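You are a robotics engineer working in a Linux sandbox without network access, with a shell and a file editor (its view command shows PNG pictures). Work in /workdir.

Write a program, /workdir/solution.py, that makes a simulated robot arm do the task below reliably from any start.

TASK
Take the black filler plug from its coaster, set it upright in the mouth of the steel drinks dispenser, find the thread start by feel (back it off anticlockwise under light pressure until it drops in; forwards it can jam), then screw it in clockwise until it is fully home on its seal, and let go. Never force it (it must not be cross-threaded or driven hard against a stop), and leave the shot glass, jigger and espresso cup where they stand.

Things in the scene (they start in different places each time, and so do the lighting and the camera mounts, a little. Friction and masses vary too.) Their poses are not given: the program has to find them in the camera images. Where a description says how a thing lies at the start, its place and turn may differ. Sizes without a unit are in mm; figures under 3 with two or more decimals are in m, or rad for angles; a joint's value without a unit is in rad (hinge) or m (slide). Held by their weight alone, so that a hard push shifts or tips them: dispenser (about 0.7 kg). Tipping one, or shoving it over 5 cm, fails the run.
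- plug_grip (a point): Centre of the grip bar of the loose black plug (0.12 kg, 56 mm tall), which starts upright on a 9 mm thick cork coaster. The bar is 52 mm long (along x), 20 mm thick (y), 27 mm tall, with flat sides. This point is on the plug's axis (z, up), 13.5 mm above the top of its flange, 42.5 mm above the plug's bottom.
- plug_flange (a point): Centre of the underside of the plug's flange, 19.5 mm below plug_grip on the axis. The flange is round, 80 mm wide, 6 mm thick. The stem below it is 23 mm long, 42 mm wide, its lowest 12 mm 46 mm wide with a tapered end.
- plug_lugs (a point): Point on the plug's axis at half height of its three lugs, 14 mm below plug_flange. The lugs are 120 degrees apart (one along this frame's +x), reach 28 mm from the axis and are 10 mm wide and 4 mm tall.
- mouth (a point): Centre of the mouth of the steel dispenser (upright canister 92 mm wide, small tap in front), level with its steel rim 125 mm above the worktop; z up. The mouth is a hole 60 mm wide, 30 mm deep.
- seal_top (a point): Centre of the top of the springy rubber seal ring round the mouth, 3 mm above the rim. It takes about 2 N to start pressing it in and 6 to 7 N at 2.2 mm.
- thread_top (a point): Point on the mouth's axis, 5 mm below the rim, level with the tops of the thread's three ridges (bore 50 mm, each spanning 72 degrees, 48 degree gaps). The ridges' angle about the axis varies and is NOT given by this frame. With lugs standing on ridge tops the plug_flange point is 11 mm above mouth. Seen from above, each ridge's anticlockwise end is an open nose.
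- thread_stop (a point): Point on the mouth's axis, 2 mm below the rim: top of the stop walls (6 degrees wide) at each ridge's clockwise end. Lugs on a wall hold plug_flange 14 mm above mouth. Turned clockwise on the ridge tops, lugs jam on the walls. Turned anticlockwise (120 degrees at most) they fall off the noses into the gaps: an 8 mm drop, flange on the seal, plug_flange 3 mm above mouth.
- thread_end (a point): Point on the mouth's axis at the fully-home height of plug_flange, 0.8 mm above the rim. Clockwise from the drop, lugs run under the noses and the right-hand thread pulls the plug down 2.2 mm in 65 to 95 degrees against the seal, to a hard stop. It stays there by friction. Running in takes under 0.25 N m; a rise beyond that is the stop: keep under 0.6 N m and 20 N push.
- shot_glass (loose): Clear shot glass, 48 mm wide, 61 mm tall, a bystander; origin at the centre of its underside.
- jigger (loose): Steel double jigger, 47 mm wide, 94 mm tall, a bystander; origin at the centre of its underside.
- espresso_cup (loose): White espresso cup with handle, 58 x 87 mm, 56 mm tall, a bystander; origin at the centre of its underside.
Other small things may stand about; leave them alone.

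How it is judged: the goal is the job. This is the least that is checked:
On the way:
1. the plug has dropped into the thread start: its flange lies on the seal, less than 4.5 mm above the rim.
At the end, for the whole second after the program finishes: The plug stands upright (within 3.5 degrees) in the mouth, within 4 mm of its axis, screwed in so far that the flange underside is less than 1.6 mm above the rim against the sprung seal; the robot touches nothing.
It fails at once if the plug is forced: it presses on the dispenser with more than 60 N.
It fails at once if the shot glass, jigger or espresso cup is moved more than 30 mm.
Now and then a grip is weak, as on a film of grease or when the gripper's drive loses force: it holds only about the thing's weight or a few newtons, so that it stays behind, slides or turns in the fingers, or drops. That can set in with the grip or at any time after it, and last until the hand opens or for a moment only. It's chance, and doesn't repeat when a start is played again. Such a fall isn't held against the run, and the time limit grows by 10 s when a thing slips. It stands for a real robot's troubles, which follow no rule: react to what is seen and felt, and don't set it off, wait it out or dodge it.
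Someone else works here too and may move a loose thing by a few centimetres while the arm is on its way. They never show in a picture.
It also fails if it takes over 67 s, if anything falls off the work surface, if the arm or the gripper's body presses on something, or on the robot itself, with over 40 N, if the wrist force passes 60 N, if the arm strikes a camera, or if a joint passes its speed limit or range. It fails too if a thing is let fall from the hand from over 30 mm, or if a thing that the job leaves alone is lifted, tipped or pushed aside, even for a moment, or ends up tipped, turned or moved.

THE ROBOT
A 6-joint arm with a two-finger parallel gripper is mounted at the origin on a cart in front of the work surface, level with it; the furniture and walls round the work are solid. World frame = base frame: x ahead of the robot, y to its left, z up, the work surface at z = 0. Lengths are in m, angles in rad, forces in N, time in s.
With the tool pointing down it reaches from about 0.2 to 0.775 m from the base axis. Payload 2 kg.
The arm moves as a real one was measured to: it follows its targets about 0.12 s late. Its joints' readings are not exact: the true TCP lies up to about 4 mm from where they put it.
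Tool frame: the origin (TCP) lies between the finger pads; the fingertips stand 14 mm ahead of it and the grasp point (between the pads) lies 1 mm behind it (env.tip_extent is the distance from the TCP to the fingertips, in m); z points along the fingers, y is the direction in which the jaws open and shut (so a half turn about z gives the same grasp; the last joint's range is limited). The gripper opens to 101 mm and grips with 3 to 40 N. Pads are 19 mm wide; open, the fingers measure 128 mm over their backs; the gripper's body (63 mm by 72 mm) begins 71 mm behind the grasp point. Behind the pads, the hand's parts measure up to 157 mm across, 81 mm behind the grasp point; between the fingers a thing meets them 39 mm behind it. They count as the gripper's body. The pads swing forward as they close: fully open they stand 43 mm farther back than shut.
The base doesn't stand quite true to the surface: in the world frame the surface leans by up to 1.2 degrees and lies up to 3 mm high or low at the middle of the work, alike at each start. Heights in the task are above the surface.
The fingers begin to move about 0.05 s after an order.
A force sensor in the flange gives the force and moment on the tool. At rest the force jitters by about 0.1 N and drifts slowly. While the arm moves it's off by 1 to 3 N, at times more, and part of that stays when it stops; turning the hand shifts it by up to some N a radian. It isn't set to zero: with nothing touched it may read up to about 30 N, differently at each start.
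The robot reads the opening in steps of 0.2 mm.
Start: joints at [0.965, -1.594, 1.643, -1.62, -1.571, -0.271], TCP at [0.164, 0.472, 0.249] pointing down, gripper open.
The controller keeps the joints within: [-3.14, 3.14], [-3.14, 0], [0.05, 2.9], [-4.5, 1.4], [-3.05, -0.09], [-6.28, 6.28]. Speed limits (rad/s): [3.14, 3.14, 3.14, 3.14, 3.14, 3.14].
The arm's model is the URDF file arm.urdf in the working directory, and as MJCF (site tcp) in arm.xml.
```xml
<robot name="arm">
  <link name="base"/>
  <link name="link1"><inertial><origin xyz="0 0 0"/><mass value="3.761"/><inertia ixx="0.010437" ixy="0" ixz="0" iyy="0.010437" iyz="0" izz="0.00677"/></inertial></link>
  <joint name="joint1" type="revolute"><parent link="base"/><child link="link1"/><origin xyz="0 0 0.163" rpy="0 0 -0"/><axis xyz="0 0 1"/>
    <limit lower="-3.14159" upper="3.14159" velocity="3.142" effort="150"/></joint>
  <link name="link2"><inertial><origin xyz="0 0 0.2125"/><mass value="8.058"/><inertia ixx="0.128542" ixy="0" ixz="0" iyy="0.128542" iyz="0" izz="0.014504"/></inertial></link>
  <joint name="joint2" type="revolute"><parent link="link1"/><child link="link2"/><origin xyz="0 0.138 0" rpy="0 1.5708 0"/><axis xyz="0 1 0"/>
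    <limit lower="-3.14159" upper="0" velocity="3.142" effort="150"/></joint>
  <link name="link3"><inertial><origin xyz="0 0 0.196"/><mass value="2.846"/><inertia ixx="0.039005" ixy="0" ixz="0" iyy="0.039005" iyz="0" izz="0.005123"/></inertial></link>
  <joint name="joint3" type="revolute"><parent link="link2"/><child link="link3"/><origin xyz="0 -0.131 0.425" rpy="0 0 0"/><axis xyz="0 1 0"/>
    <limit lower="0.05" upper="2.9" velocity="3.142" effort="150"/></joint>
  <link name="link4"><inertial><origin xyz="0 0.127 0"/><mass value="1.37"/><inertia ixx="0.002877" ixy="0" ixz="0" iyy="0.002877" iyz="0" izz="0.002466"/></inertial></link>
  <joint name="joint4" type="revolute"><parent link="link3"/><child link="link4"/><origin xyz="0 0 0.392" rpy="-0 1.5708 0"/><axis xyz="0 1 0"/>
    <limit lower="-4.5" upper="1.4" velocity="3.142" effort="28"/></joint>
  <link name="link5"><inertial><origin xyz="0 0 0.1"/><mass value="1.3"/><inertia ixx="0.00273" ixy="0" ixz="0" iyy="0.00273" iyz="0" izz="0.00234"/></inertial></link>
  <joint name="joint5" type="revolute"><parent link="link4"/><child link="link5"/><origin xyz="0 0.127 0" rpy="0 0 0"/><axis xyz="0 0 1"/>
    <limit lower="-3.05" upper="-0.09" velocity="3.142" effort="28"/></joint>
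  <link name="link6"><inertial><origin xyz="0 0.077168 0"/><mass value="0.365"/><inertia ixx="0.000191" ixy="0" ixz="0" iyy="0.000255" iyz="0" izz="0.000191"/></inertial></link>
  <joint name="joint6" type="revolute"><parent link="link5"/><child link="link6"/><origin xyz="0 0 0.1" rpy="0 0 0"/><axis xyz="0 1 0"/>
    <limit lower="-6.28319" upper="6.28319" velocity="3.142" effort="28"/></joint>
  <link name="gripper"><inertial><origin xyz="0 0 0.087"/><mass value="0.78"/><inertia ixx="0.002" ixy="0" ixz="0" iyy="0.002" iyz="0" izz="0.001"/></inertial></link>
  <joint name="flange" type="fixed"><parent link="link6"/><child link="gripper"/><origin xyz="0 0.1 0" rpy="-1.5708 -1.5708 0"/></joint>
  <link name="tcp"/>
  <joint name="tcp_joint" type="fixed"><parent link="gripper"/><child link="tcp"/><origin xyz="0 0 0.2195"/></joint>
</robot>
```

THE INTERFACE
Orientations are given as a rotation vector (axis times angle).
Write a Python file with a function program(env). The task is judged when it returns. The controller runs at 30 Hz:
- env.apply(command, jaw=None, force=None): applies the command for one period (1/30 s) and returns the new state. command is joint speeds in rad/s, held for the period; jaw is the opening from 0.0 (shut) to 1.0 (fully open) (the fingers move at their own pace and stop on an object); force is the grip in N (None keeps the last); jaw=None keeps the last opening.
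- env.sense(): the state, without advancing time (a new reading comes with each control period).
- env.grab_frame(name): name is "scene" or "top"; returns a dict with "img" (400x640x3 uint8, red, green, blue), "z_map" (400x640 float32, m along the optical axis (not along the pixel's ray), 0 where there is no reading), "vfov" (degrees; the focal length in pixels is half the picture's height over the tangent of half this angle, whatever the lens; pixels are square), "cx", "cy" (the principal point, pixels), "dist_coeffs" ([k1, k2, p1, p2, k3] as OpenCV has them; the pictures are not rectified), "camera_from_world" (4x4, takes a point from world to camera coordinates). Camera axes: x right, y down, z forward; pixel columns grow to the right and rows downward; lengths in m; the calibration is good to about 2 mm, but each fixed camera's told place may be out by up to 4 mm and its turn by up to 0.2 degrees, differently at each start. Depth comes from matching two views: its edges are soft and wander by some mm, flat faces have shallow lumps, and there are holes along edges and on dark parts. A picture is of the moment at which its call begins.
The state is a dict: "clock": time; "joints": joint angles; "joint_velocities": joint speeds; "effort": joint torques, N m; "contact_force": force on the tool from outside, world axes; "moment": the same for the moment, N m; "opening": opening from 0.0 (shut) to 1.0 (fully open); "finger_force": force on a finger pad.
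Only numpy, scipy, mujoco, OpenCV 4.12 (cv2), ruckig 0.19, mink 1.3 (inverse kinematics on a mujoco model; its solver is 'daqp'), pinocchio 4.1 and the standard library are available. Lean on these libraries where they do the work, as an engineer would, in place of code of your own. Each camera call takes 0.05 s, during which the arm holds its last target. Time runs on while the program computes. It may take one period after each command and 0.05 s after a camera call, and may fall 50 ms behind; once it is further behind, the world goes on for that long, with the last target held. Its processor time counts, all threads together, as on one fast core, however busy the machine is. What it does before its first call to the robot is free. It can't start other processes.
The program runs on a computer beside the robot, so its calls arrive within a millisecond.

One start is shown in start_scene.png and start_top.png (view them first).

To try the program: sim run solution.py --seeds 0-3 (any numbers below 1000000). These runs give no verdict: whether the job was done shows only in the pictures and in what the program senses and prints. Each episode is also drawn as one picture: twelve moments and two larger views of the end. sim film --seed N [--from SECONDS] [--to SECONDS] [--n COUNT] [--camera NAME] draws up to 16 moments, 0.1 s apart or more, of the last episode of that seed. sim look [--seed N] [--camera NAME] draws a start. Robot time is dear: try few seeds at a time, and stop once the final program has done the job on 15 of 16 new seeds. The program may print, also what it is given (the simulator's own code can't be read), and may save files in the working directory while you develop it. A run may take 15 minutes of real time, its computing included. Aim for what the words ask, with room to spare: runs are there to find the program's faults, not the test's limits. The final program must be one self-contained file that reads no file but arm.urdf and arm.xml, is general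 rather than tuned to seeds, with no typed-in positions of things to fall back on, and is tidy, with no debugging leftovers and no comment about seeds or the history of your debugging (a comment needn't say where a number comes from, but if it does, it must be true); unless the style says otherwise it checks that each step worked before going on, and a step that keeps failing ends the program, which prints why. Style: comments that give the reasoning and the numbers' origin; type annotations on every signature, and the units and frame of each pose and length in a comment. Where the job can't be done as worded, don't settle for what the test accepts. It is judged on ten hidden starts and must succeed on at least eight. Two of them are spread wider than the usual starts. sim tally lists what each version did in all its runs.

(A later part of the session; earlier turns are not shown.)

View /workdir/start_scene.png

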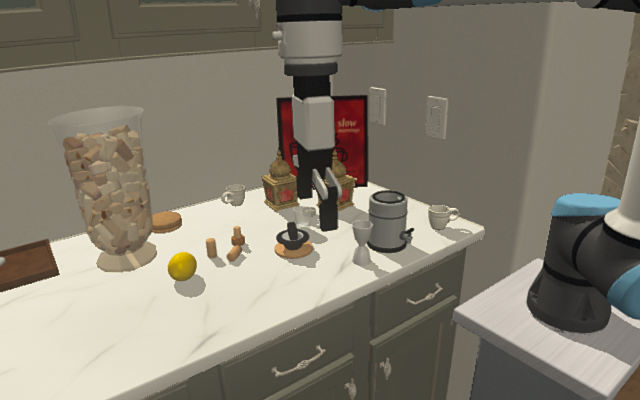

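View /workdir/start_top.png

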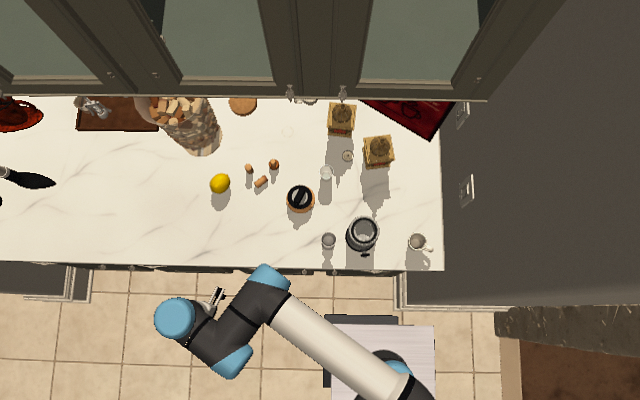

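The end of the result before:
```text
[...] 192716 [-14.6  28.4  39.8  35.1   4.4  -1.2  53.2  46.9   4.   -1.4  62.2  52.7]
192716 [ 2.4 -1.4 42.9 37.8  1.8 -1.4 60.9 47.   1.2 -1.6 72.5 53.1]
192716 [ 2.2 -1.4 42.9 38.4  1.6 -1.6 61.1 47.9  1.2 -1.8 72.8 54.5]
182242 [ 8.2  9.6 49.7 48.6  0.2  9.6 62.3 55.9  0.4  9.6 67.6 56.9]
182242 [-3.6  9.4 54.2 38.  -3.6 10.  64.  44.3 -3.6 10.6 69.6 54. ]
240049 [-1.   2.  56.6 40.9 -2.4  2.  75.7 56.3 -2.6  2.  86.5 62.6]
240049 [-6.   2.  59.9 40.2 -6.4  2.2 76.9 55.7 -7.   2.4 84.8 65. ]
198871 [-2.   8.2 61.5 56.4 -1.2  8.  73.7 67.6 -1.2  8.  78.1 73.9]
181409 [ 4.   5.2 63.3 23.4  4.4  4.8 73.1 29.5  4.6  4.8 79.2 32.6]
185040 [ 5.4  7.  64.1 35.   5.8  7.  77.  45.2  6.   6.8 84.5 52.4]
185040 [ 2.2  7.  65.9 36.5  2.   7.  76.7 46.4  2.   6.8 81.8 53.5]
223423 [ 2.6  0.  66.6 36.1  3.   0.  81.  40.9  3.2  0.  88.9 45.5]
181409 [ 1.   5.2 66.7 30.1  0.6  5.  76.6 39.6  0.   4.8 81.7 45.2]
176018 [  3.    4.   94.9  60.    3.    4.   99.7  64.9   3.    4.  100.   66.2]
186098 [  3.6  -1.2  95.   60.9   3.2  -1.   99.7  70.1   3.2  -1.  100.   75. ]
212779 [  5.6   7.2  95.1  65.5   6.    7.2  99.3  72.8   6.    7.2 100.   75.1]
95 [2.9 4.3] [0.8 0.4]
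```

```bash
cd /workdir; python - <<'E'
s=open('solution.py').read()
def R(a,b):
    global s
    assert s.count(a)==1,(s.count(a),a)
    s=s.replace(a,b)
R("reach: float = 0.05) ->","reach: float = 0.05, gain: float = 1.0) ->")
R("    score that is 1 when a strong edge runs along all of it.\n","    score that is 1 when a strong edge runs along all of it. A gain over 1 lets fainter edges count.\n")
R("*order) / 8 for","*order) * gain / 8 for")
a=s.index("    def see_held_plug");b=s.index("    def carry_and_align")
s=s[:a]+'''    def see_held_plug(self, side: View) -> Array | None:
        """Shift (m) in the side view of the hovering plug's lugs, allowing for it to have swung."""
        lugs = self.mouth + (HOVER - LUG_DEPTH) * UP
        for gain in (1.0, 3.0):  # the second is for haze or a dark background
            fits = []
            for degrees in range(-36, 37, 6):
                # Flat pads let it swing only about the line in which they close.
                turn = attitude(self.arm.pose) * Rotation.from_euler("y", degrees, degrees=True)
                shift, score = match_outline(side, PLUG_OUTLINE, lugs + turn.apply(LUG_DEPTH * UP), turn, 0.03, gain)
                fits.append((score + 0.05 * (degrees == 0), degrees, shift))  # in a close call it has not
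            score, degrees, shift = max(fits, key=lambda fit: fit[0])
            self.say(f"   side held {shift * 1e3} {score:.2f} tilt {degrees} gain {gain} {[round(f[0], 2) for f in fits[4:9]]}")  # DEV
            if score > FAIR_MATCH:
                self.hold.square &= degrees == 0
                return shift
        return None

'''+s[b:]
R('''            apart = self.see_held_plug(side) - seal_shift
''','''            shift = self.see_held_plug(side)
            if shift is None:
                self.say("the side camera cannot make out the plug: touch will have to do")
                hold.square = False
                continue
''')
R("HOVER * UP), apart):","HOVER * UP), shift - seal_shift):")
R("down to 0.55 in shadow","down to 0.6 in shadow")
open('solution.py','w').write(s)
E
bash go.sh 41 | grep -v "plug?"; cp solution.py solution_dev.bak; sed -i '/# DEV$/d' solution.py; awk 'length>120{print FILENAME": "FNR": "length}' solution.py; wc -l solution.py; cat solution.py | sed -n 1,480p
```

```bash
cd /workdir; sed -n '480,$p' solution.py
```

```text
seed 41: ran (38.26 s, 1.14 s of it while the program computed)
  peaks (forces smoothed over 0.04 s; joint_speed as a share of its limit): {'wrist_N': 11.03, 'joint_speed': 0.63}; upsets: ['dispenser was moved 15 mm at 1.4 s']
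  printed:
      2.7 s     side plug [ 1.6 -2.4] 0.97 ref [ 0.0122 -0.0058]
      2.7 s  the plug is hidden or has been moved: looking again
     13.0 s  gripped the plug
     13.0 s     worktop +0.4 felt 0.0004 mouth [0.5081 0.1277 0.125 ] wall -0.1979 roll 0.000
     15.2 s     side seal [ 1.2 -1.8] 0.81 roll -0.000
     15.2 s     side held [14.  30.6] 0.50 tilt 12 gain 1.0 [0.43, 0.44, 0.47, 0.48, 0.5]
     15.2 s     side held [ 1.6 -1.8] 0.71 tilt 0 gain 3.0 [0.68, 0.71, 0.71, 0.58, 0.64]
     17.2 s     side seal [ 1.2 -1.8] 0.80 roll -0.000
     17.2 s     side held [-14.6  28. ] 0.44 tilt 0 gain 1.0 [0.36, 0.35, 0.44, 0.4, 0.35]
     17.2 s     side held [ 3.4 -1.6] 0.64 tilt 0 gain 3.0 [0.62, 0.55, 0.64, 0.59, 0.48]
     17.2 s  lined up with the mouth
     17.2 s     corrections [ 1.4  0.5  1.2 -0.1] Hold(lever=array([ 0.0012,  0.    , -0.0195]), heading=np.float64(1.2740903539558603), gap=0.02, firm=True, square=np.True_, slid=0.0)
     23.1 s  landed 15.6 mm above the rim
     30.4 s     dropped to 2.0
     31.1 s     give 1.07
     31.1 s  on the seal, 2.0 mm above the rim
     34.6 s  turned 77 degrees to a stop
     35.8 s  the flange springs back 0.71 mm from the rim
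     37.0 s  done: the plug is home
    log 192716
1 run
solution.py: 954: 121
1026 solution.py
"""Screw the filler plug into the drinks dispenser.

The top camera finds the plug and the mouth. The side ("scene") camera, which still sees them
when the arm is overhead, checks that they have not been moved and lines the held plug up with
the mouth. The rest is done by feel: land, back off until the lugs drop, run in to the stop.

Units are m, rad, N and s. Unless a comment says otherwise, positions are in the TABLE frame:
the robot's base frame, tilted and raised so that the worktop is z = 0. A "pose" is
[x, y, z, yaw, pitch, roll] of the TCP in that frame. Yaw is the heading of the tool's x axis
(along the gripped bar), anticlockwise from above. Pitch and roll then lean the tool about the
table's y and x axes; with both 0 it points straight down.
"""
from __future__ import annotations

from collections import deque
from collections.abc import Callable
from dataclasses import dataclass
from typing import Any

import cv2
import mink
import mujoco
import numpy as np
import ruckig
from scipy import ndimage, optimize
from scipy.spatial.transform import Rotation

Array = np.ndarray
Arc = tuple[float, float, float, float, int]

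DT = 1 / 30  # control period, s
UP = np.array([0.0, 0.0, 1.0])

# Sizes from the task sheet, m.
COASTER = 0.009  # thickness
STEM = 0.023  # length below the flange
FLANGE = 0.006  # thickness
FLANGE_RADIUS = 0.040
LUG_DEPTH = 0.014  # below the flange
BAR_HEIGHT = 0.027
BAR_WIDTH = 0.020
RIM = 0.125  # above the worktop
JAW_SPAN = 0.101  # fully open
PAD_WIDTH = 0.019
PLUG_WEIGHT = 1.2  # N
# Heights of the flange's underside above the rim, from the task sheet, m.
ON_WALL, ON_RIDGE, ON_SEAL, HOME = 0.014, 0.011, 0.003, 0.0008
# Radii measured in rectified top-camera pictures, m.
INLAY_RADIUS = 0.026  # light disc on the flange, crossed by the bar
SEAL_INNER, SEAL_OUTER = 0.032, 0.039

# Outlines in the side view, as arcs mirrored about the line of sight: (radius in m, height in m
# above the flange's underside or the rim, first and last angle in degrees from the side nearest
# the camera, +1 if dark inside and light outside). Parts that the fingers hide are left out.
PLUG_OUTLINE: list[Arc] = [(FLANGE_RADIUS, FLANGE, 90, 135, 1), (FLANGE_RADIUS, 0.0, 45, 90, 1),
                           (0.021, -STEM, 0, 65, 1), (INLAY_RADIUS, FLANGE, 0, 60, -1)]
SEAL_OUTLINE: list[Arc] = [(SEAL_OUTER, ON_SEAL, 90, 180, 1), (SEAL_OUTER, 0.0, 0, 90, 1),
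                           (SEAL_INNER, ON_SEAL, 0, 90, -1), (SEAL_INNER, 0.0, 90, 150, -1)]
# Measured scores: 0.8 to 1 for an outline in plain view, down to 0.6 in shadow or partly hidden.
CLEAR_MATCH, FAIR_MATCH = 0.78, 0.55

JAW_READY = 0.044  # m; 12 mm to spare each side of the bar, fingertips still over the flange
GRIP = 35.0  # N; across 19 mm pads that resists 0.66 N m, well over the torque of the stop
WEAK_GRIP = 26.0  # N on a pad; a sound grip reads 30 to 33
# The pads swing on an arc (43 mm back over the 101 mm stroke, so a radius of about 55 mm), m.
TIP_BACK_READY, TIP_BACK_GRIPPING = 0.006, 0.0015
TIP_GAP = 0.001  # m above the flange when gripping: even a slippery grip can then push down
TRAVEL_HEIGHT = 0.19  # m, TCP; the fingertips clear the dispenser by 5 cm
SLIGHT_LEAN = np.radians(1)  # a lean of the hand that the plug can share, rad
HOVER = 0.050  # m, flange above the rim; the side camera sees the seal under the stem

# Pushes, N. They include the plug's weight.
SETTLE_PUSH = 2.2  # hardly presses the seal in
LIGHT_PUSH = 3.5  # while feeling for the thread start
RUN_PUSH = 7.0  # what the seal takes at home, so that the thread runs unloaded
FIRM_PUSH = 13.0  # squeezes the seal flat, flange on the steel rim; the limit is 20
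STOP_TORQUE = 0.25  # N m; running in takes less (task sheet)


class Failure(Exception):
    """A step did not work and may be tried again; the message says why."""


class WeakGrip(Failure):
    """The plug is still between the fingers, but they no longer hold it firmly."""


class Dropped(Failure):
    """The plug has left the fingers."""


class GiveUp(Exception):
    """Trying again would not help; the message says why."""


# ------------------------------------------------------------------------------------- vision

class View:
    """A few averaged frames of one camera, with its geometry in a chosen frame."""

    def __init__(self, env: Any, name: str, world_from_frame: Array, count: int = 2) -> None:
        self.frames = [env.grab_frame(name) for _ in range(count)]
        first = self.frames[0]
        self.focal = first["img"].shape[0] / 2 / np.tan(np.radians(first["vfov"]) / 2)  # px
        self.matrix = np.array([[self.focal, 0, first["cx"]], [0, self.focal, first["cy"]], [0, 0, 1]])
        self.distortion = np.asarray(first["dist_coeffs"], float)
        # The brightest channel keeps black parts apart from dark red or brown backgrounds.
        self.light = np.mean([f["img"].max(axis=2) for f in self.frames], axis=0).astype(np.float32)
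        self.refer_to(world_from_frame)

    def refer_to(self, world_from_frame: Array) -> None:
        """Work in the frame given by this 4x4 transform from now on."""
        self.extrinsic = np.asarray(self.frames[0]["camera_from_world"]) @ world_from_frame
        self.eye = np.linalg.inv(self.extrinsic)[:3, 3]  # camera centre, m

    def project(self, points: Array) -> Array:
        """Pixels (column, row) of points (..., 3) in m."""
        local = points.reshape(-1, 3) @ self.extrinsic[:3, :3].T + self.extrinsic[:3, 3]
        pixels, _ = cv2.projectPoints(local, np.zeros(3), np.zeros(3), self.matrix, self.distortion)
        return pixels.reshape(*points.shape[:-1], 2)

    def light_at(self, xy: Array, z: float) -> Array:
        """Brightness seen at points xy (..., 2) on the level z, all in m."""
        pixels = self.project(np.insert(xy, 2, z, axis=-1))
        return ndimage.map_coordinates(self.light, [pixels[..., 1], pixels[..., 0]], order=1, mode="nearest")

    def cloud(self) -> Array:
        """The point (m) that each pixel sees; NaN where there is no depth."""
        depths = np.array([f["z_map"] for f in self.frames])
        seen = (depths > 0).sum(axis=0)
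        depth = depths.sum(axis=0) / np.where(seen > 0, seen, np.nan)
        pixels = np.indices(depth.shape, float)[::-1].reshape(2, -1).T
        rays = cv2.undistortPoints(pixels[:, None].copy(), self.matrix, self.distortion)[:, 0]
        rays = np.insert(rays, 2, 1.0, axis=1) @ self.extrinsic[:3, :3]
        return self.eye + rays.reshape(*depth.shape, 3) * depth[..., None]

    def across(self, point: Array) -> Array:
        """Unit vectors (2x3), rightward and downward in the picture, across the ray to a point."""
        ray = (point - self.eye) / np.linalg.norm(point - self.eye)
        right = np.cross(ray, UP) / np.linalg.norm(np.cross(ray, UP))
        return np.array([right, np.cross(ray, right)])


def fit_worktop(cloud: Array) -> Array:
    """Coefficients (a, b, c) of the worktop z = a x + b y + c, in the cloud's frame and in m."""
    points = cloud[::2, ::2].reshape(-1, 3)
    # Within the arm's reach, beyond its cart, and as near z = 0 as a 1.2 degree lean allows.
    points = points[(abs(points[:, 2]) < 0.025) & (points[:, 0] > 0.3) & (np.hypot(*points[:, :2].T) < 0.775)]
    if len(points) < 500:
        raise Failure("the worktop is not in view")
    for _ in range(5):
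        design = np.insert(points[:, :2], 2, 1.0, axis=1)
        plane = np.linalg.lstsq(design, points[:, 2], rcond=None)[0]
        error = points[:, 2] - design @ plane
        points = points[abs(error) < 2.5 * error.std()]
    return plane


def table_frame(plane: Array) -> Array:
    """The 4x4 transform world_from_table for worktop coefficients in the world frame."""
    transform = np.eye(4)
    transform[:3, :3] = Rotation.from_rotvec([plane[1], -plane[0], 0.0]).as_matrix()
    transform[2, 3] = plane[2]
    return transform


class Plan:
    """The top camera's picture resampled as a map of the reachable worktop."""

    CELL = 0.002  # m
    CORNER = np.array([0.2, -0.7])  # m; x and y of cell (0, 0)
    SIZE = (290, 700)  # cells along x and y

    def __init__(self, view: View) -> None:
        self.view = view
        self.cloud = cloud = view.cloud()
        # Heights are taken from the worktop as this camera sees it, which cancels its mounting error.
        plane = fit_worktop(cloud)
        self.height = (cloud[..., 2] - cloud[..., :2] @ plane[:2] - plane[2]).astype(np.float32)

    def level(self, z: float) -> tuple[Array, Array]:
        """Maps of brightness and of height (m), free of parallax for things on the level z (m)."""
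        cell_to_point = np.array([[self.CELL, 0, self.CORNER[0]], [0, self.CELL, self.CORNER[1]],
                                  [0, 0, z], [0, 0, 1]])
        homography = self.view.extrinsic[:3] @ cell_to_point
        maps = cv2.initUndistortRectifyMap(self.view.matrix, self.view.distortion, np.linalg.inv(homography),
                                           np.eye(3), self.SIZE, cv2.CV_32FC1)
        return cv2.remap(self.view.light, *maps, cv2.INTER_LINEAR), cv2.remap(self.height, *maps, cv2.INTER_NEAREST)

    def ring_mean(self, image: Array, inner: float, outer: float) -> Array:
        """For each cell, the mean of a map over the ring between two radii (m)."""
        steps = np.arange(-25, 26) * self.CELL
        radius = np.hypot(*np.meshgrid(steps, steps))
        kernel = ((radius >= inner) & (radius < outer)).astype(np.float32)
        return cv2.filter2D(image.astype(np.float32), -1, kernel / kernel.sum())

    def peaks(self, score: Array, least: float) -> list[Array]:
        """x and y (m) of up to four best cells of a map that score over least and lie 6 cm apart."""
        score, found = score.copy(), []
        while len(found) < 4 and score.max() > least:
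            cell = cv2.minMaxLoc(score)[3]
            found.append(self.CORNER + self.CELL * np.array(cell))
            cv2.circle(score, cell, round(0.06 / self.CELL), 0.0, cv2.FILLED)
        return found

    def fit_circle(self, xy: Array, z: float, radius: float, sign: int) -> tuple[Array, float]:
        """Refine the centre xy of a circular edge on the level z (m); sign is +1 if dark inside.

        Returns the centre and the share of the circumference on which the edge was found.
        """
        angles = np.linspace(0, 2 * np.pi, 90, endpoint=False)
        spokes = np.column_stack([np.cos(angles), np.sin(angles)])
        offsets = np.linspace(-0.005, 0.005, 41)  # m; a pixel is about 3 mm here
        for _ in range(3):
            profiles = self.view.light_at(xy + spokes[:, None] * (radius + offsets)[:, None], z)
            slope = sign * ndimage.gaussian_filter1d(profiles, 5, axis=1, order=1, mode="nearest")
            edge, strength = offsets[slope.argmax(axis=1)], slope.max(axis=1)
            good = (strength > 0.35 * np.percentile(strength, 75)) & (abs(edge) < 0.0044)
            if good.sum() < 20:
                return xy, 0.0
            design, target = np.insert(spokes[good], 2, 1.0, axis=1), edge[good]
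            fit = optimize.least_squares(lambda p: design @ p - target, np.zeros(3), loss="cauchy", f_scale=0.0007)
            xy, radius = xy + fit.x[:2], radius + fit.x[2]
        return xy, float((abs(fit.fun) < 0.0012).sum() / len(angles))

    def overhang(self, y: float) -> float:
        """Least x (m) of the wall cabinets near a given y (m), at the height of the arm's wrist."""
        points = self.cloud.reshape(-1, 3)
        high = points[(points[:, 0] > 0.5) & (abs(points[:, 1] - y) < 0.06) & (abs(points[:, 2] - 0.55) < 0.1), 0]
        return float(np.sort(high)[5]) if len(high) > 5 else np.inf  # the nearest few may be noise

    def wall(self) -> float:
        """y (m) of the wall on the robot's right, at the height of the arm's wrist; -inf if there is none."""
        x, y, z = self.cloud.reshape(-1, 3).T
        high = y[(abs(x - 0.42) < 0.14) & (y < -0.1) & (abs(z - 0.48) < 0.12)]
        return float(np.median(high)) if len(high) > 100 else -np.inf

    def find_mouth(self) -> Array | None:
        """Centre of the mouth (m): a dark ring in a bright one at rim height, round a 30 mm hole."""
        z = RIM + ON_SEAL / 2
        light, height = self.level(z)
        score = (self.ring_mean(abs(height - RIM) < 0.014, 0.031, 0.042)
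                 * self.ring_mean(abs(height - (RIM - 0.028)) < 0.014, 0.0, 0.018)
                 * (self.ring_mean(light, 0.040, 0.045) - self.ring_mean(light, SEAL_INNER, SEAL_OUTER)))
        for guess in self.peaks(score, 20):  # grey levels; a mouth scores about 100
            xy, share = self.fit_circle(guess, z, SEAL_OUTER, 1)
            if share > 0.6:
                return np.append(xy, RIM)
        return None

    def find_plug(self, undersides: list[float]) -> tuple[Array, float] | None:
        """Centre of the upright plug's flange underside (m) and the heading of its bar (rad).

        undersides lists the heights (m) at which the flange may be.
        """
        fits = []
        for underside in undersides:
            z = underside + FLANGE
            light, height = self.level(z)
            # A ring darker than both the inlay and the surroundings; glare and shadow leave such
            # ratios much as they are. Black parts have holes in depth, which must not count against it.
            tone = np.log(light + 10)
            lighter = np.minimum(self.ring_mean(tone, 0.016, INLAY_RADIUS), self.ring_mean(tone, 0.042, 0.050))
            score = (self.ring_mean(~(abs(height - z - 0.007) > 0.027), 0.0, 0.036) ** 4
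                     * (lighter - self.ring_mean(tone, 0.029, 0.038)))
            for guess in self.peaks(score, 0.1):  # plugs scored 0.3 and more
                xy, share = self.fit_circle(guess, z, INLAY_RADIUS, -1)
                heading, likeness = self.fit_bar(xy, z)
                if share > 0.3 and likeness > 0.5:
                    fits.append((abs(self.flange_height(xy, z, heading) - z), np.append(xy, underside), heading))
                    break
        return min(fits, key=lambda fit: fit[0])[1:] if fits else None

    def fit_bar(self, xy: Array, z: float) -> tuple[float, float]:
        """Heading (rad) of the bar over the inlay centred at xy, z (m), and the fit's correlation."""
        steps = np.arange(-0.025, 0.0251, 0.001)
        spots = np.dstack(np.meshgrid(steps, steps)).reshape(-1, 2)
        spots = spots[np.hypot(*spots.T) < INLAY_RADIUS - 0.001]
        seen = np.log(self.view.light_at(xy + spots, z) + 10)
        ray = self.view.eye - np.append(xy, z)
        lean = ray[:2] / ray[2] * BAR_HEIGHT / 2  # seen at a slant, the bar hides more on its far side
        headings = np.radians(np.arange(180))
        normals = np.array([-np.sin(headings), np.cos(headings)])
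        outside = abs((spots + lean) @ normals) - BAR_WIDTH / 2 - abs(lean @ normals)
        likeness = np.corrcoef(seen, np.clip(outside / 0.004 + 0.5, 0, 1).T)[0, 1:]
        return float(headings[likeness.argmax()]), float(likeness.max())

    def flange_height(self, xy: Array, z: float, heading: float) -> float:
        """Measured height (m) of the flange's top on both sides of the bar, expected at xy, z."""
        along, side = np.meshgrid(np.linspace(-0.015, 0.015, 11), [-0.029, -0.026, -0.023, 0.023, 0.026, 0.029])
        spots = np.column_stack([along.ravel(), side.ravel(), np.zeros(along.size)])
        pixels = self.view.project(np.append(xy, z) + Rotation.from_euler("z", heading).apply(spots))
        heights = ndimage.map_coordinates(self.height, [pixels[:, 1], pixels[:, 0]], order=0)
        return float(np.nanmedian(heights)) if np.isfinite(heights).any() else z


def match_outline(view: View, outline: list[Arc], centre: Array, turn: Rotation | None = None,
                  reach: float = 0.05, gain: float = 1.0) -> tuple[Array, float]:
    """Slide an outline, expected at centre (m) and turned from upright by turn, over the picture.

    Returns where it fits best within reach, as a shift (m) along view.across(centre), and a
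    score that is 1 when a strong edge runs along all of it. A gain over 1 lets fainter edges count.
    """
    turn = turn or Rotation.identity()
    toward = turn.inv().apply(view.eye - centre)
    pixels, normals = [], []
    for radius, z, first, last, sign in outline:
        for degrees in (np.arange(first, last + 1, 3), np.arange(-last, 1 - first, 3)):
            angles = np.arctan2(toward[1], toward[0]) + np.radians(degrees)
            circle = np.column_stack([radius * np.cos(angles), radius * np.sin(angles), np.full(len(angles), z)])
            pixels.append(view.project(centre + turn.apply(circle)))
            tangent = np.gradient(pixels[-1], axis=0)
            normals.append(sign * tangent[:, ::-1] * [-1, 1] / np.hypot(*tangent.T)[:, None])
    pixels, normals = np.vstack(pixels), np.vstack(normals)
    # The square root and tanh stop a few very bright edges from outvoting the rest.
    slopes = cv2.merge([cv2.Sobel(np.sqrt(view.light), -1, *order) * gain / 8 for order in ((1, 0), (0, 1))])
    per_metre = (view.project(centre + 0.001 * view.across(centre)) - view.project(centre)) / 0.001  # px
    best = np.zeros(2)
    for span, step in ((reach, 0.002), (0.002, 0.0002)):
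        steps = np.arange(-span, span + step / 2, step)
        shifts = best + np.dstack(np.meshgrid(steps, steps)).reshape(-1, 2)
        spots = (pixels + (shifts @ per_metre)[:, None]).astype(np.float32)
        scores = np.tanh((cv2.remap(slopes, spots, None, cv2.INTER_CUBIC) * normals).sum(axis=2)).mean(axis=1)
        best = shifts[scores.argmax()]
    return best, float(scores.max())


# ---------------------------------------------------------------------------------------- arm

def attitude(pose: Array) -> Rotation:
    """The turn of a pose away from the tool pointing straight down with its x axis ahead."""
    return Rotation.from_euler("zyx", pose[3:])


class Arm:
    """Cartesian motion and a sense of touch on top of the joint-speed interface."""

    DOWN = Rotation.from_euler("x", np.pi)
    # Last joint, fitted to its torque in free motion: rotor inertia (kg m^2) and drag (N m s).
    WRIST_INERTIA, WRIST_DRAG = 0.22, 0.067

    def __init__(self, env: Any, world_from_table: Array) -> None:
        self.env = env
        self.world_from_table = mink.SE3.from_matrix(world_from_table)
        self.axes = world_from_table[:3, :3]
        self.model = mujoco.MjModel.from_xml_path("arm.xml")
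        self.state = env.sense()
        self.target = mink.Configuration(self.model, self.state["joints"].copy())
        self.actual = mink.Configuration(self.model, self.state["joints"].copy())
        self.task = mink.FrameTask("tcp", "site", position_cost=1.0, orientation_cost=1.0)
        self.limits = [mink.ConfigurationLimit(self.model),
                       mink.VelocityLimit(self.model, {f"joint{i}": 2.6 for i in range(1, 7)})]  # of 3.14 rad/s
        self.history = deque([self.state] * 3, maxlen=3)
        self.loads: deque[Array] = deque(maxlen=5)
        self.zero = np.zeros(6)
        self.watch: Callable[[], None] | None = None  # called after each period; may raise
        self.pose = self.measured_pose()  # the commanded pose
        self.velocity = np.zeros(6)  # its rate of change

    def measured_pose(self) -> Array:
        """The pose according to the joint readings."""
        tcp = self.world_from_table.inverse() @ self.actual.get_transform_frame_to_world("tcp", "site")
        turn = Rotation.from_matrix(tcp.rotation().as_matrix()) * self.DOWN.inv()
        return np.concatenate([tcp.translation(), turn.as_euler("zyx")])

    @property
    def opening(self) -> float:
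        """Gap between the pads, m."""
        return self.state["opening"] * JAW_SPAN

    @property
    def load(self) -> Array:
        """Force (N) and moment about the TCP (N m) on the tool since the last tare, table axes."""
        return self.loads[-1] - self.zero

    def read_load(self) -> Array:
        """The untared load, from the joint torques; valid while the arm moves slowly and smoothly.

        The flange sensor's zero shifts as the hand turns by as much as the forces to be felt here;
        the torques' zero does not.
        """
        mujoco.mj_forward(self.model, self.actual.data)
        torque = self.actual.data.qfrc_bias - self.state["effort"]
        before, middle, now = (state["joints"][5] for state in self.history)
        torque[5] = (self.WRIST_INERTIA * (before - 2 * middle + now) / DT ** 2
                     + self.WRIST_DRAG * (now - before) / (2 * DT) - self.history[1]["effort"][5])
        jacobian = np.zeros((6, 6))
        mujoco.mj_jacSite(self.model, self.actual.data, jacobian[:3], jacobian[3:], self.model.site("tcp").id)
        return (np.linalg.solve(jacobian.T, torque).reshape(2, 3) @ self.axes).ravel()

    def speeds_toward(self, joints: mink.Configuration, pose: Array, period: float) -> Array:
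        """Advance a set of joint angles toward a pose for a period (s); returns the speeds (rad/s)."""
        turn = mink.SO3.from_matrix((attitude(pose) * self.DOWN).as_matrix())
        self.task.set_target(self.world_from_table @ mink.SE3.from_rotation_and_translation(turn, pose[:3]))
        speeds = mink.solve_ik(joints, [self.task], period, "daqp", damping=1e-8, limits=self.limits)
        joints.integrate_inplace(speeds, period)
        return speeds

    def forearm_end(self, pose: Array) -> Array:
        """Where the forearm meets the wrist (m) when the hand is at a pose."""
        joints = mink.Configuration(self.model, self.target.q)
        for _ in range(12):
            self.speeds_toward(joints, pose, 0.15)
        return (self.world_from_table.inverse() @ joints.get_transform_frame_to_world("link4", "body")).translation()

    def step(self, pose: Array, jaw: float | None = None) -> None:
        """Command a pose, and optionally a gap between the pads (m), for one period."""
        self.velocity, self.pose = (pose - self.pose) / DT, pose.copy()
        speeds = self.speeds_toward(self.target, pose, DT)
        self.state = self.env.apply(speeds, jaw=None if jaw is None else jaw / JAW_SPAN, force=GRIP)
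        self.history.append(self.state)
        self.actual.update(self.state["joints"])
        self.loads.append(self.read_load())
        if self.watch:
            self.watch()

    def wait(self, duration: float, jaw: float | None = None) -> None:
        """Hold the pose for a duration (s), optionally with a new gap between the pads (m)."""
        for _ in range(round(duration / DT)):
            self.step(self.pose, jaw)

    def settle(self) -> None:
        """Let the arm, which runs 0.12 s late, come to rest."""
        self.wait(0.3)

    def tare(self) -> None:
        """Take the present load as zero. Nothing may be touched."""
        self.wait(0.45)
        self.zero = np.mean(self.loads, axis=0)

    def move(self, pose: Array, jaw: float | None = None, pace: float = 1.0) -> None:
        """Go to a pose in a straight line, jerk-limited; pace scales the linear acceleration."""
        request = ruckig.InputParameter(6)
        request.current_position, request.current_velocity = self.pose, self.velocity
        request.target_position = pose
        request.max_velocity = [0.45] * 3 + [2.0, 0.6, 0.6]
        request.max_acceleration = [1.2 * pace] * 3 + [6.0, 2.0, 2.0]
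        request.max_jerk = [10.0 * pace] * 3 + [50.0, 20.0, 20.0]
        request.synchronization = ruckig.Synchronization.Phase
        path = ruckig.Trajectory(6)
        ruckig.Ruckig(6).calculate(request, path)
        felt = self.state["contact_force"]
        for tick in range(1, int(path.duration / DT) + 2):
            self.step(np.array(path.at_time(min(tick * DT, path.duration))[0]), jaw)
            # The sensor's zero wanders by up to some 15 N on a long move; the limit is 40 N.
            if (self.state["contact_force"] - felt)[2] > 25:
                self.pose[2], self.velocity = self.measured_pose()[2], np.zeros(6)
                raise Failure("the hand ran into something")
        self.velocity = np.zeros(6)

    def move_to_height(self, z: float, jaw: float | None = None, pace: float = 1.0) -> None:
        """Go straight up or down to the TCP height z (m)."""
        self.move(np.concatenate([self.pose[:2], [z], self.pose[3:]]), jaw, pace)

    def nearest_yaw(self, heading: float) -> float:
        """The yaw (rad) along a heading or its reverse that is the shorter turn away."""
        yaw = self.pose[3] + (heading - self.pose[3] + np.pi / 2) % np.pi - np.pi / 2
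        # The last joint turns against the yaw; keep 3 rad of its range in hand for the screwing.
        joint = self.target.q[5] - (yaw - self.pose[3])
        return yaw + np.pi * np.sign(joint) if abs(joint) > 3.0 else yaw

    def feel_down(self, floor: float, clear_to: float) -> bool:
        """Sink until something is touched (True) or the TCP is at the height floor (m).

        Down to the height clear_to (m) no touch is expected, and the hand goes faster.
        """
        speed = 0.0
        while self.pose[2] > floor:
            # The lag turns 6 mm/s into a touch of about 12 N. Slowing down takes 5 mm, and the
            # ramp is so gentle that the arm's inertia reads as less than 1 N.
            wanted = 0.02 if self.pose[2] > clear_to + 0.005 else 0.006
            speed = np.clip(wanted, speed - 0.04 * DT, speed + 0.04 * DT)
            self.step(self.pose - [0, 0, speed * DT, 0, 0, 0])
            if self.load[2] > 1.8:
                return True
        return False

    def comply(self, push: float, spin: float = 0.0, lever: Array = UP) -> None:
        """One period of pressing down with push (N) and turning at spin (rad/s).
```

```text

        The turn is about a line along the tool, through the point that lever (m, in the hand's
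        attitude) leads to from the TCP.
        """
        force = self.load[:3]
        # The arm gives about 1 mm per 11 N and runs 0.15 s late: 0.45 mm/s per N settles without
        # bouncing. With nothing under it the hand sinks at 7 mm/s.
        rise = np.clip(0.00045 * (force[2] - push), -0.004, 0.004) + np.interp(force[2], [1.0, 1.8], [-0.0055, 0.0])
        rise = max(rise, self.velocity[2] - 0.04 * DT, -0.007)
        # Give way sideways, since some 3 N would shift the dispenser; friction alone makes up to 0.8 N.
        size = np.linalg.norm(force[:2])
        slide = force[:2] / max(size, 0.8) * np.clip(0.0008 * (size - 0.8), 0.0, 0.004)
        spin = np.clip(spin, self.velocity[3] - 2.5 * DT, self.velocity[3] + 2.5 * DT)
        velocity = np.append(slide, rise) - spin * attitude(self.pose).apply(np.cross(UP, lever))
        self.step(self.pose + DT * np.concatenate([velocity, [spin, 0.0, 0.0]]))

    def press(self, push: float) -> float:
        """Sink or rise until the hand rests under push (N); returns the TCP's height (m)."""
        floor = self.pose[2] - 0.03
        heights: deque[float] = deque(maxlen=7)
        for _ in range(round(8 / DT)):
            self.comply(push)
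            heights.append(float(self.measured_pose()[2]))
            if heights[-1] < floor:
                break
            if len(heights) == heights.maxlen and np.ptp(heights) < 0.00012 and abs(self.load[2] - push) < 0.8:
                return heights[-1]
        raise Failure("the hand finds nothing firm to press on")


# ---------------------------------------------------------------------------------------- job

def solve_weighted(equations: list[tuple[list[float], float, float]]) -> Array:
    """Least-squares solution of linear equations, each given as (row, value, expected error)."""
    rows, values, errors = (np.array(column, float) for column in zip(*equations))
    return np.linalg.lstsq(rows / errors[:, None], values / errors, rcond=None)[0]


@dataclass
class Hold:
    """How the plug sits in the hand."""

    lever: Array  # from the TCP to the centre of the flange's underside, m, in the hand's attitude
    heading: float  # yaw at which it was gripped, rad
    gap: float = BAR_WIDTH  # between the pads, m; more than the bar's width if they only straddle it
    firm: bool = True  # False once the grip has been felt to weaken
    square: bool = True  # False if the plug has slid or may sit askew
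    slid: float = 0.0  # how far it was seen to have slid down, m


class Job:
    """The steps of the task, and what is known so far about the scene."""

    def __init__(self, env: Any) -> None:
        self.env = env
        top, side = View(env, "top", np.eye(4), 3), View(env, "scene", np.eye(4))
        self.world_from_table = table_frame((fit_worktop(top.cloud()) + fit_worktop(side.cloud())) / 2)
        top.refer_to(self.world_from_table)
        side.refer_to(self.world_from_table)
        self.arm = Arm(env, self.world_from_table)
        self.start_pose = self.arm.pose.copy()
        self.side_eye = side.eye  # the side camera's centre, m
        self.room = Plan(top)  # taken while the arm hides none of the furniture
        self.wall_y = self.room.wall()  # m
        # As the top camera has them: the mouth's centre (m), the plug's flange (m) and heading (rad).
        self.mouth = self.room.find_mouth()
        self.plug = self.room.find_plug([COASTER + STEM])
        if self.mouth is None or self.plug is None:
            raise Failure("the top camera does not show both the plug and the dispenser's mouth")
        # How far from there the side camera sees a thing that has not moved (m, across its ray).
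        self.side_shift: Array | None = None
        self.note_side_shift(side)
        self.worktop_z: float | None = None  # the worktop's height as the arm feels it, m
        self.rest: Array | None = None  # a pose in which the held plug stands on coaster or worktop
        self.axis = self.mouth[:2].copy()  # x and y (m) at which the arm must aim the plug
        self.hold: Hold | None = None
        self.in_mouth = False
        self.turned = 0.0  # clockwise since the plug dropped onto the seal, rad
        # Height of the TCP over the flange's underside when the open fingertips touch its top, m.
        self.touch_height = FLANGE + env.tip_extent - TIP_BACK_READY

    def say(self, text: str) -> None:
        """Report progress."""
        print(f"{self.arm.state['clock']:5.1f} s  {text}")

    def view(self, name: str) -> View:
        """A fresh look through a camera, in the table frame."""
        return View(self.env, name, self.world_from_table)

    # Keeping clear of the furniture

    def raised(self, pose: Array, z: float) -> Array:
        """A pose raised to at least z (m), and drawn forward if the wrist would meet the cabinets."""
        # The wrist, straight above the hand, measures 37 mm in radius; keep 18 mm more.
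        return np.array([min(pose[0], self.room.overhang(pose[1]) - 0.055), pose[1], max(pose[2], z), *pose[3:]])

    def roll_at(self, point: Array) -> float:
        """The least roll (rad, 0 or negative) that keeps the forearm off the wall with the TCP at a point (m)."""
        # The forearm's end runs to the right of the hand and touches at 61 mm. The wall is seen
        # up to 8 mm out, so keep 14 mm more.
        trial = -0.15
        upright, leaning = (self.arm.forearm_end(np.array([*point, self.arm.pose[3], 0.0, roll]))[1]
                            for roll in (0.0, trial))
        roll = trial * max(self.wall_y + 0.075 - upright, 0.0) / (leaning - upright)
        if roll < -0.26:
            raise Failure("the work is too close to the wall for the arm")
        return roll

    # Finding and gripping the plug

    def note_side_shift(self, side: View) -> None:
        """Record how the two cameras disagree about the mouth, once the side one has it in plain view."""
        if self.side_shift is None:
            shift, score = match_outline(side, SEAL_OUTLINE, self.mouth, reach=0.016)
            if score > CLEAR_MATCH:
                self.side_shift = shift

    def plug_is_in_place(self) -> bool:
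        """Whether the side camera confirms that the plug is where the top camera last saw it."""
        side = self.view("scene")
        self.note_side_shift(side)
        shift, score = match_outline(side, PLUG_OUTLINE, self.plug[0], reach=0.016)
        # Undisturbed, plug and mouth agree to 2 mm; 15 mm along the line of sight shows as 5 mm.
        return score > FAIR_MATCH and self.side_shift is not None and np.linalg.norm(shift - self.side_shift) < 0.003

    def look_again(self) -> None:
        """Draw the empty hand back out of the top camera's way and find plug and mouth afresh."""
        arm = self.arm
        if arm.pose[2] < TRAVEL_HEIGHT:
            arm.move_to_height(arm.pose[2] + BAR_HEIGHT, JAW_READY)  # straight up until clear of the bar
            arm.move(self.raised(arm.pose, TRAVEL_HEIGHT))
        near_base = 0.28 * arm.pose[:2] / np.linalg.norm(arm.pose[:2])
        for xy in (near_base, self.start_pose[:2]):
            arm.move(np.array([*xy, arm.pose[2], arm.pose[3], 0.0, 0.0]))
            arm.settle()
            plan = Plan(self.view("top"))
            undersides = [STEM, COASTER + STEM]
            mouth = plan.find_mouth()
            if mouth is None:  # the plug may be in it or on it
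                undersides += [RIM + ON_SEAL, RIM + ON_RIDGE, RIM + ON_SEAL + STEM]
            elif np.linalg.norm(mouth - self.mouth) > 0.001:
                self.mouth, self.side_shift = mouth, None
            self.note_side_shift(self.view("scene"))
            self.plug = plan.find_plug(undersides)
            if self.plug is not None:
                return
        raise GiveUp("no upright plug is to be seen")

    def reach_for_plug(self) -> None:
        """Bring the open fingertips to 12 mm above the bar."""
        arm = self.arm
        flange, heading = self.plug
        point = flange + (self.touch_height + BAR_HEIGHT + 0.012) * UP
        above_bar = np.array([*point, arm.nearest_yaw(heading), 0.0, self.roll_at(point)])
        arm.move_to_height(max(arm.pose[2], point[2]), JAW_READY)
        arm.move(self.raised(above_bar, TRAVEL_HEIGHT), JAW_READY)
        arm.move(above_bar)

    def grip_bar(self, lowest: float, highest: float, gap: float = BAR_WIDTH) -> float:
        """Feel for the flange with the open fingertips, then close on the bar as low as can be.

        The flange's underside is expected between two heights (m); returns the height felt (m).
        With a gap (m) wider than the bar, the fingers only straddle it.
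        """
        arm = self.arm
        arm.tare()
        if not arm.feel_down(lowest + self.touch_height, highest + self.touch_height):
            raise Failure("the fingertips did not meet the flange")
        felt = arm.press(SETTLE_PUSH) - self.touch_height  # this also levels a plug that stands askew
        if felt > highest + 0.003:
            raise Failure("the fingertips met something above the flange")
        arm.move_to_height(felt + self.touch_height + TIP_BACK_READY - TIP_BACK_GRIPPING + TIP_GAP)
        for _ in range(round(0.5 / DT)):
            arm.step(arm.pose, jaw=gap if gap > BAR_WIDTH else 0.0)
            if gap == BAR_WIDTH and arm.history[0]["finger_force"] > 0.5 * GRIP:
                break
        if abs(arm.opening - gap) > 0.003:
            raise Failure(f"the jaws closed to {arm.opening * 1000:.0f} mm, not on the bar")
        self.hold = Hold((felt - arm.pose[2]) * UP, arm.pose[3], gap,
                         # Closing jaws square the plug to a leaning hand, but not along the bar.
                         square=abs(arm.pose[5] * np.sin(arm.pose[3])) < SLIGHT_LEAN)
        return felt

    def pick_up(self, check: bool) -> None:
        """Grip the plug. Someone may move it as the hand comes, so optionally check from close by."""
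        self.reach_for_plug()
        if not self.plug_is_in_place() and check:
            self.say("the plug is hidden or has been moved: looking again")
            self.look_again()
            self.reach_for_plug()
        seen = self.plug[0][2]
        expected = seen + (self.worktop_z or 0.0)
        felt = self.grip_bar(expected - 0.011, expected + 0.011)  # cameras and arm err by 4 mm or so each
        if self.worktop_z is None:
            self.worktop_z = felt - seen
        if seen < RIM:
            self.rest = self.arm.pose.copy()
        self.say("gripped the plug")

    def open_hand(self) -> None:
        """Let go of the plug, which must be standing on something."""
        self.arm.watch, self.hold = None, None
        self.arm.move(self.arm.pose)  # brakes the arm if it is still under way
        self.arm.wait(0.3, jaw=JAW_READY)

    def regrip(self) -> None:
        """Let go of the standing plug and take a fresh hold of the middle of its bar.

        A hand that must lean cannot turn a gripped plug about the vertical. In the mouth it then
        straddles the bar like a fork, with play for the lean, and presses with a fingertip.
        """
        arm = self.arm
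        lean = abs(arm.pose[5])
        fork = self.in_mouth and lean > SLIGHT_LEAN
        centre = self.plug_centre()[:2] if self.in_mouth else arm.pose[:2]
        highest = arm.pose[2] - self.touch_height + 0.003
        self.open_hand()
        arm.move(np.array([*centre, arm.pose[2] + 0.002 + 0.035 * lean, *arm.pose[3:]]))  # the tips reach out 35 mm
        self.grip_bar(highest - BAR_HEIGHT - 0.012, highest + 0.035 * lean,
                      BAR_WIDTH + fork * (0.002 + BAR_HEIGHT * lean))
        if not fork:
            arm.zero[2] -= PLUG_WEIGHT  # it was tared with the hand empty
        self.say("straddling the bar, to turn it with the hand leaning" if fork else "took a fresh grip")

    def note_grip(self) -> None:
        """Watch on a plug in the air, where a weak grip can only be noted for later."""
        arm, hold = self.arm, self.hold
        if arm.opening < BAR_WIDTH - 0.005:
            raise Dropped("the plug has left the fingers")
        # A bar that turns in the fingers pries them apart.
        if arm.opening > hold.gap + 0.002 or (hold.gap == BAR_WIDTH and arm.state["finger_force"] < WEAK_GRIP):
            hold.firm = False

    def require_grip(self) -> None:
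        """Watch on a plug that can be set down at once."""
        self.note_grip()
        if not self.hold.firm:
            raise WeakGrip("the grip has gone weak")

    def put_back(self) -> None:
        """Stand the held plug where it was picked up."""
        arm, rest = self.arm, self.rest
        arm.watch = self.note_grip
        if np.linalg.norm(arm.pose[:2] - rest[:2]) > 0.04:
            arm.move_to_height(max(arm.pose[2], self.hover_height()))
            arm.move(self.raised(rest, arm.pose[2]))
        # It may have slid down by nearly the bar's height, so that last stretch is done by feel.
        # Turning back briskly takes weight off the grip while the plug is high.
        arm.move(np.array([*rest[:2], min(arm.pose[2], rest[2] + BAR_HEIGHT), *rest[3:]]), pace=2.0)
        arm.settle()
        arm.feel_down(rest[2], rest[2] + 0.004)

    # Carrying it and lining it up

    def plug_centre(self) -> Array:
        """The held plug's axis at the height of its lugs (m), by the joint readings."""
        pose = self.arm.measured_pose()
        return pose[:3] + attitude(pose).apply(self.hold.lever - LUG_DEPTH * UP)

    def height(self) -> float:
        """Height of the held plug's flange above the rim, m."""
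        return float(self.plug_centre()[2] + LUG_DEPTH - RIM - self.worktop_z)

    def hover_height(self) -> float:
        """Height of the TCP (m) at which the held plug hovers over the mouth."""
        return RIM + self.worktop_z + HOVER - self.hold.lever[2]

    def pose_over_mouth(self, height: float, yaw: float, roll: float) -> Array:
        """The pose with the plug's lugs centred on the mouth and its flange a height (m) above the rim."""
        pose = np.array([*self.axis, RIM + self.worktop_z + height - LUG_DEPTH, yaw, 0.0, roll])
        pose[:3] -= attitude(pose).apply(self.hold.lever - LUG_DEPTH * UP)
        return pose

    def hover_over_mouth(self, yaw: float) -> tuple[View, Array]:
        """Hold the plug over the mouth at a yaw (rad), following the dispenser if it is moved.

        Returns the side view from there and the seal's shift in it (m).
        """
        for _ in range(3):
            self.axis = self.mouth[:2].copy()
            self.arm.move(self.pose_over_mouth(HOVER, yaw, self.roll_at(self.mouth + HOVER * UP)))
            self.arm.settle()
            side = self.view("scene")
            shift, score = match_outline(side, SEAL_OUTLINE, self.mouth, reach=0.06)
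            if score < FAIR_MATCH:
                raise Failure("the side camera does not show the mouth")
            if self.side_shift is None:  # hidden until now, so there is only the top camera's word
                self.side_shift = shift
            if np.linalg.norm(shift - self.side_shift) < 0.0015:
                return side, shift
            ray = self.mouth + (shift - self.side_shift) @ side.across(self.mouth) - side.eye
            moved = side.eye + ray * (RIM - side.eye[2]) / ray[2] - self.mouth
            self.mouth = self.mouth + moved
            self.say(f"the dispenser has been moved by {np.linalg.norm(moved) * 1000:.0f} mm")
        raise Failure("the dispenser does not stay in one place")

    def see_held_plug(self, side: View) -> Array | None:
        """Shift (m) in the side view of the hovering plug's lugs, allowing for it to have swung."""
        lugs = self.mouth + (HOVER - LUG_DEPTH) * UP
        for gain in (1.0, 3.0):  # the second is for haze or a dark background
            fits = []
            for degrees in range(-36, 37, 6):
                # Flat pads let it swing only about the line in which they close.
                turn = attitude(self.arm.pose) * Rotation.from_euler("y", degrees, degrees=True)
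                shift, score = match_outline(side, PLUG_OUTLINE, lugs + turn.apply(LUG_DEPTH * UP), turn, 0.03, gain)
                fits.append((score + 0.05 * (degrees == 0), degrees, shift))  # in a close call it has not
            score, degrees, shift = max(fits, key=lambda fit: fit[0])
            if score > FAIR_MATCH:
                self.hold.square &= degrees == 0
                return shift
        return None

    def carry_and_align(self) -> None:
        """Take the plug over the mouth and measure how it must be held to go in.

        The cameras and the arm are each some mm out and the mouth leaves 2 mm. Seeing plug and
        seal in one picture cancels those errors; two looks a quarter turn apart also tell where
        along the bar the fingers have it, so that it can be turned about its own axis.
        """
        arm, hold = self.arm, self.hold
        # While it is still over its resting place, a weak grip is best answered by setting it down.
        arm.watch = self.require_grip if np.linalg.norm(arm.pose[:2] - self.rest[:2]) < 0.01 else self.note_grip
        arm.move(self.raised(arm.pose, self.hover_height()))
        arm.watch = self.note_grip
        sight = self.mouth - self.side_eye
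        first_yaw = arm.nearest_yaw(np.arctan2(sight[1], sight[0]) + np.pi / 4)
        # Least squares for four lengths (m): the top camera's error in x and y, the plug's offset
        # along the bar, and its offset in height. Each equation is (row, value, expected error).
        equations = [([1, 0, 0, 0], 0.0, 0.005), ([0, 1, 0, 0], 0.0, 0.005),
                     # That same camera error made the fingers grip the bar off centre.
                     ([np.cos(hold.heading), np.sin(hold.heading), -1, 0], 0.0, 0.0015)]
        for yaw in (first_yaw, first_yaw - np.pi / 2):
            side, seal_shift = self.hover_over_mouth(yaw)
            shift = self.see_held_plug(side)
            if shift is None:
                self.say("the side camera cannot make out the plug: touch will have to do")
                hold.square = False
                continue
            bar = attitude(arm.pose).apply([1.0, 0.0, 0.0])
            for direction, value in zip(side.across(self.mouth + HOVER * UP), shift - seal_shift):
                equations.append(([*-direction[:2], direction @ bar, direction[2]], value, 0.0005))
        # Height and distance look much alike from the side. The height is known to 0.7 mm from
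        # the pick-up, unless the plug has slid down since, which a fit with the height free shows.
        found = solve_weighted(equations + [([0, 0, 0, 1], 0.0, 0.02)])
        if found[3] < (-0.005 if hold.firm else -0.002):
            hold.square, hold.slid = False, -found[3]
        else:
            found = solve_weighted(equations + [([0, 0, 0, 1], 0.0, 0.0007)])
        self.axis = self.mouth[:2] + found[:2]
        hold.lever += [found[2], 0.0, -hold.slid]
        self.say("lined up with the mouth")

    # Working by feel

    def press(self, push: float) -> float:
        """Let the plug come to rest under push (N); returns its height above the rim (m)."""
        self.arm.press(push)
        return self.height()

    def back_off(self, limit: float) -> bool:
        """Turn anticlockwise under light pressure, up to the yaw limit (rad); True once the plug drops."""
        arm = self.arm
        heights: deque[float] = deque(maxlen=12)
        while arm.pose[3] < limit:
            arm.comply(LIGHT_PUSH, np.radians(25), self.hold.lever)
            heights.append(self.height())
            # Stop as soon as it sinks: the next stop wall is only 26 degrees on.
            if heights[-1] < heights[0] - 0.001:
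                return True
            if abs(arm.load[5]) > STOP_TORQUE:
                raise Failure("the plug binds when backed off")
        return False

    def step_off_edge(self, height: float) -> None:
        """Lift the plug off the mouth's edge, where it stands at a height (m), and move it inward."""
        arm = self.arm
        # The moment tells on which side of its axis it stands; the hole is on the other.
        load = np.mean(arm.loads, axis=0) - arm.zero
        centre = self.plug_centre()
        moment = load[3:] - np.cross(centre - arm.measured_pose()[:3], load[:3])
        outward = np.array([-moment[1], moment[0]]) / np.hypot(*moment[:2])
        # The stem only meets the rim when it is over 7 mm out, a lug when it is over 2 mm out.
        self.axis = centre[:2] - outward * (0.005 if height > STEM - 0.002 else 0.002)
        arm.move_to_height(arm.pose[2] + 0.003)
        arm.move(self.pose_over_mouth(height + 0.003, arm.pose[3], arm.pose[5]))
        arm.settle()

    def set_in_mouth(self) -> None:
        """Lower the plug until its lugs are inside the mouth, and take a fresh hold if need be."""
        arm, hold = self.arm, self.hold
        arm.move(self.pose_over_mouth(STEM + ON_SEAL + 0.003, arm.pose[3], arm.pose[5]), pace=0.4)
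        arm.tare()
        if arm.state["finger_force"] < WEAK_GRIP:  # pressing will slide the bar back up
            hold.lever[2] += hold.slid
        upright = hold.square and abs(arm.pose[5]) < SLIGHT_LEAN
        inside = (ON_RIDGE + ON_WALL) / 2
        for _ in range(5):
            height = self.press(LIGHT_PUSH)
            self.say(f"landed {height * 1000:.1f} mm above the rim")
            # Heights are good to about 1.3 mm, too coarse to tell a stop wall from a lug on the rim
            # 2 mm higher. Backing off settles it: the lugs leave a wall within 28 degrees. A tilted
            # plug stands up to 5 mm higher, and is only surely inside once it drops into the gaps.
            highest, turn = (ON_WALL + 0.0035, 55) if upright else (ON_WALL + 0.006, 125)
            limit = arm.pose[3] + np.radians(turn)
            while inside < height < highest and arm.pose[3] < limit:
                self.back_off(limit)
                height = self.press(LIGHT_PUSH)
            if height < inside:
                self.in_mouth = True
                # Only now is it safe to let go: with a lug on the rim it would tip in and jam.
                if not (upright and hold.firm):
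                    self.regrip()
                return
            self.step_off_edge(height)
        raise Failure("the plug keeps landing on the edge of the mouth")

    def is_sprung(self) -> bool:
        """Whether the lightly pressed plug gives under a few N more, as only the seal does."""
        before = self.height()
        for _ in range(round(0.7 / DT)):
            self.arm.comply(RUN_PUSH + 2.0)
        return before - self.height() > 0.0006  # about 1.2 mm on the seal, 0.2 mm on steel

    def play(self) -> float:
        """How far the hand turns (rad), on changing direction, before the bar follows."""
        return 2 * (self.hold.gap - BAR_WIDTH) / PAD_WIDTH

    def find_thread_start(self) -> None:
        """Back off until the lugs drop into the gaps and the flange lies on the seal."""
        limit = self.arm.pose[3] + np.radians(135) + self.play()  # 120 degrees at most, and some to spare
        height = previous = self.press(LIGHT_PUSH)
        # A fresh hold may put the height out by some mm, so the 8 mm drop counts as a sign too.
        while not ((height < ON_RIDGE - 0.002 or height < previous - 0.006) and self.is_sprung()):
            if not self.back_off(limit):
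                raise Failure("the plug did not drop in a third of a turn")
            previous, height = height, self.press(LIGHT_PUSH)
        self.say(f"on the seal, {height * 1000:.1f} mm above the rim")

    def run_in(self, push: float) -> bool:
        """Turn clockwise under push (N) until the torque shows the stop; False if it never does.

        The dispenser is so light that at the stop it turns with the plug, before the torque gets
        to STOP_TORQUE. So the stop is also known by a step, from about 0.07 to 0.14 N m.
        """
        arm = self.arm

        def turn(degrees_per_second: float) -> None:
            arm.comply(push, -np.radians(degrees_per_second), self.hold.lever)
            self.turned -= arm.velocity[3] * DT

        # The stop comes after 65 to 95 degrees. Start watching early, and slowly: the arm runs late.
        earliest = max(np.radians(58), self.turned - np.radians(4))
        latest = max(np.radians(105) + self.play(), self.turned + np.radians(50))
        if self.turned > 0:  # resuming, perhaps at the stop: a step only shows after a steady run-up
            arm.press(push)
            run_up = max(min(self.turned, earliest - np.radians(14) - self.play()), 0.0)
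            while self.turned > run_up:
                turn(-25)
        torques: deque[float] = deque(maxlen=50)
        while self.turned < latest:
            turn(28 if self.turned < earliest - np.radians(8) else 16)
            torques.append(arm.load[5])
            recent = np.array(torques)
            if recent[-1] > STOP_TORQUE:
                return True
            if self.turned > earliest and recent[-3:].mean() > np.median(recent[:-3]) + 0.032:
                return True
        return False

    def screw_home(self) -> None:
        """Run the plug in to the stop and check that the thread holds the seal down."""
        push = RUN_PUSH
        for _ in range(3):
            stopped = self.run_in(push)
            self.say(f"turned {np.degrees(self.turned):.0f} degrees " + ("to a stop" if stopped else "and felt no stop"))
            # Pressed onto the rim and eased again, it rises by 0.8 mm when home and 3 mm when loose.
            rim = self.press(FIRM_PUSH)
            gap = self.press(SETTLE_PUSH) - rim
            self.say(f"the flange springs back {gap * 1000:.2f} mm from the rim")
            if abs(gap - HOME) < 0.0004:
                return
            if gap < HOME:
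                self.turned = 0.0
                raise Failure("the plug is not on the seal after all")
            if not stopped:  # the dispenser turned along; a harder push holds it on the worktop
                push = FIRM_PUSH
        raise Failure("the thread does not hold the plug down")

    # The whole job

    def recover(self, trouble: Failure) -> None:
        """Get back to a state from which the job can go on, never letting go in the air."""
        if self.hold is not None and not isinstance(trouble, Dropped):
            if not self.in_mouth:
                self.put_back()
            if isinstance(trouble, WeakGrip) or self.turned > 0:
                self.regrip()
                return
        elif self.turned > 0:  # lifting the plug now would lift the dispenser
            self.arm.wait(0.3, jaw=JAW_READY)
            self.arm.move_to_height(self.arm.pose[2] + 0.005)
            self.hold = Hold(-self.touch_height * UP, self.arm.pose[3])
            self.regrip()
            return
        self.in_mouth = False
        self.open_hand()
        self.look_again()

    def finish(self) -> None:
        """Open the hand and raise it clear."""
        self.open_hand()
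        self.arm.move_to_height(self.arm.pose[2] + 0.04)
        self.arm.settle()

    def run(self) -> None:
        """Do the job, taking up to five setbacks."""
        trouble = None
        for _ in range(6):
            try:
                if trouble is not None:
                    self.recover(trouble)
                if self.hold is None:
                    self.pick_up(check=trouble is None)
                if not self.in_mouth:
                    self.carry_and_align()
                    self.set_in_mouth()
                self.arm.watch = self.require_grip
                if self.turned <= 0:
                    self.find_thread_start()
                self.screw_home()
                self.finish()
                self.say("done: the plug is home")
                return
            except Failure as error:
                trouble = error
                self.say(str(error))
        if self.in_mouth:
            self.finish()
        raise GiveUp(f"too many setbacks, the last: {trouble}")


def program(env: Any) -> None:
    """Entry point."""
    try:
        Job(env).run()
    except (Failure, GiveUp) as trouble:
        print(f"Stopped: {trouble}")
```

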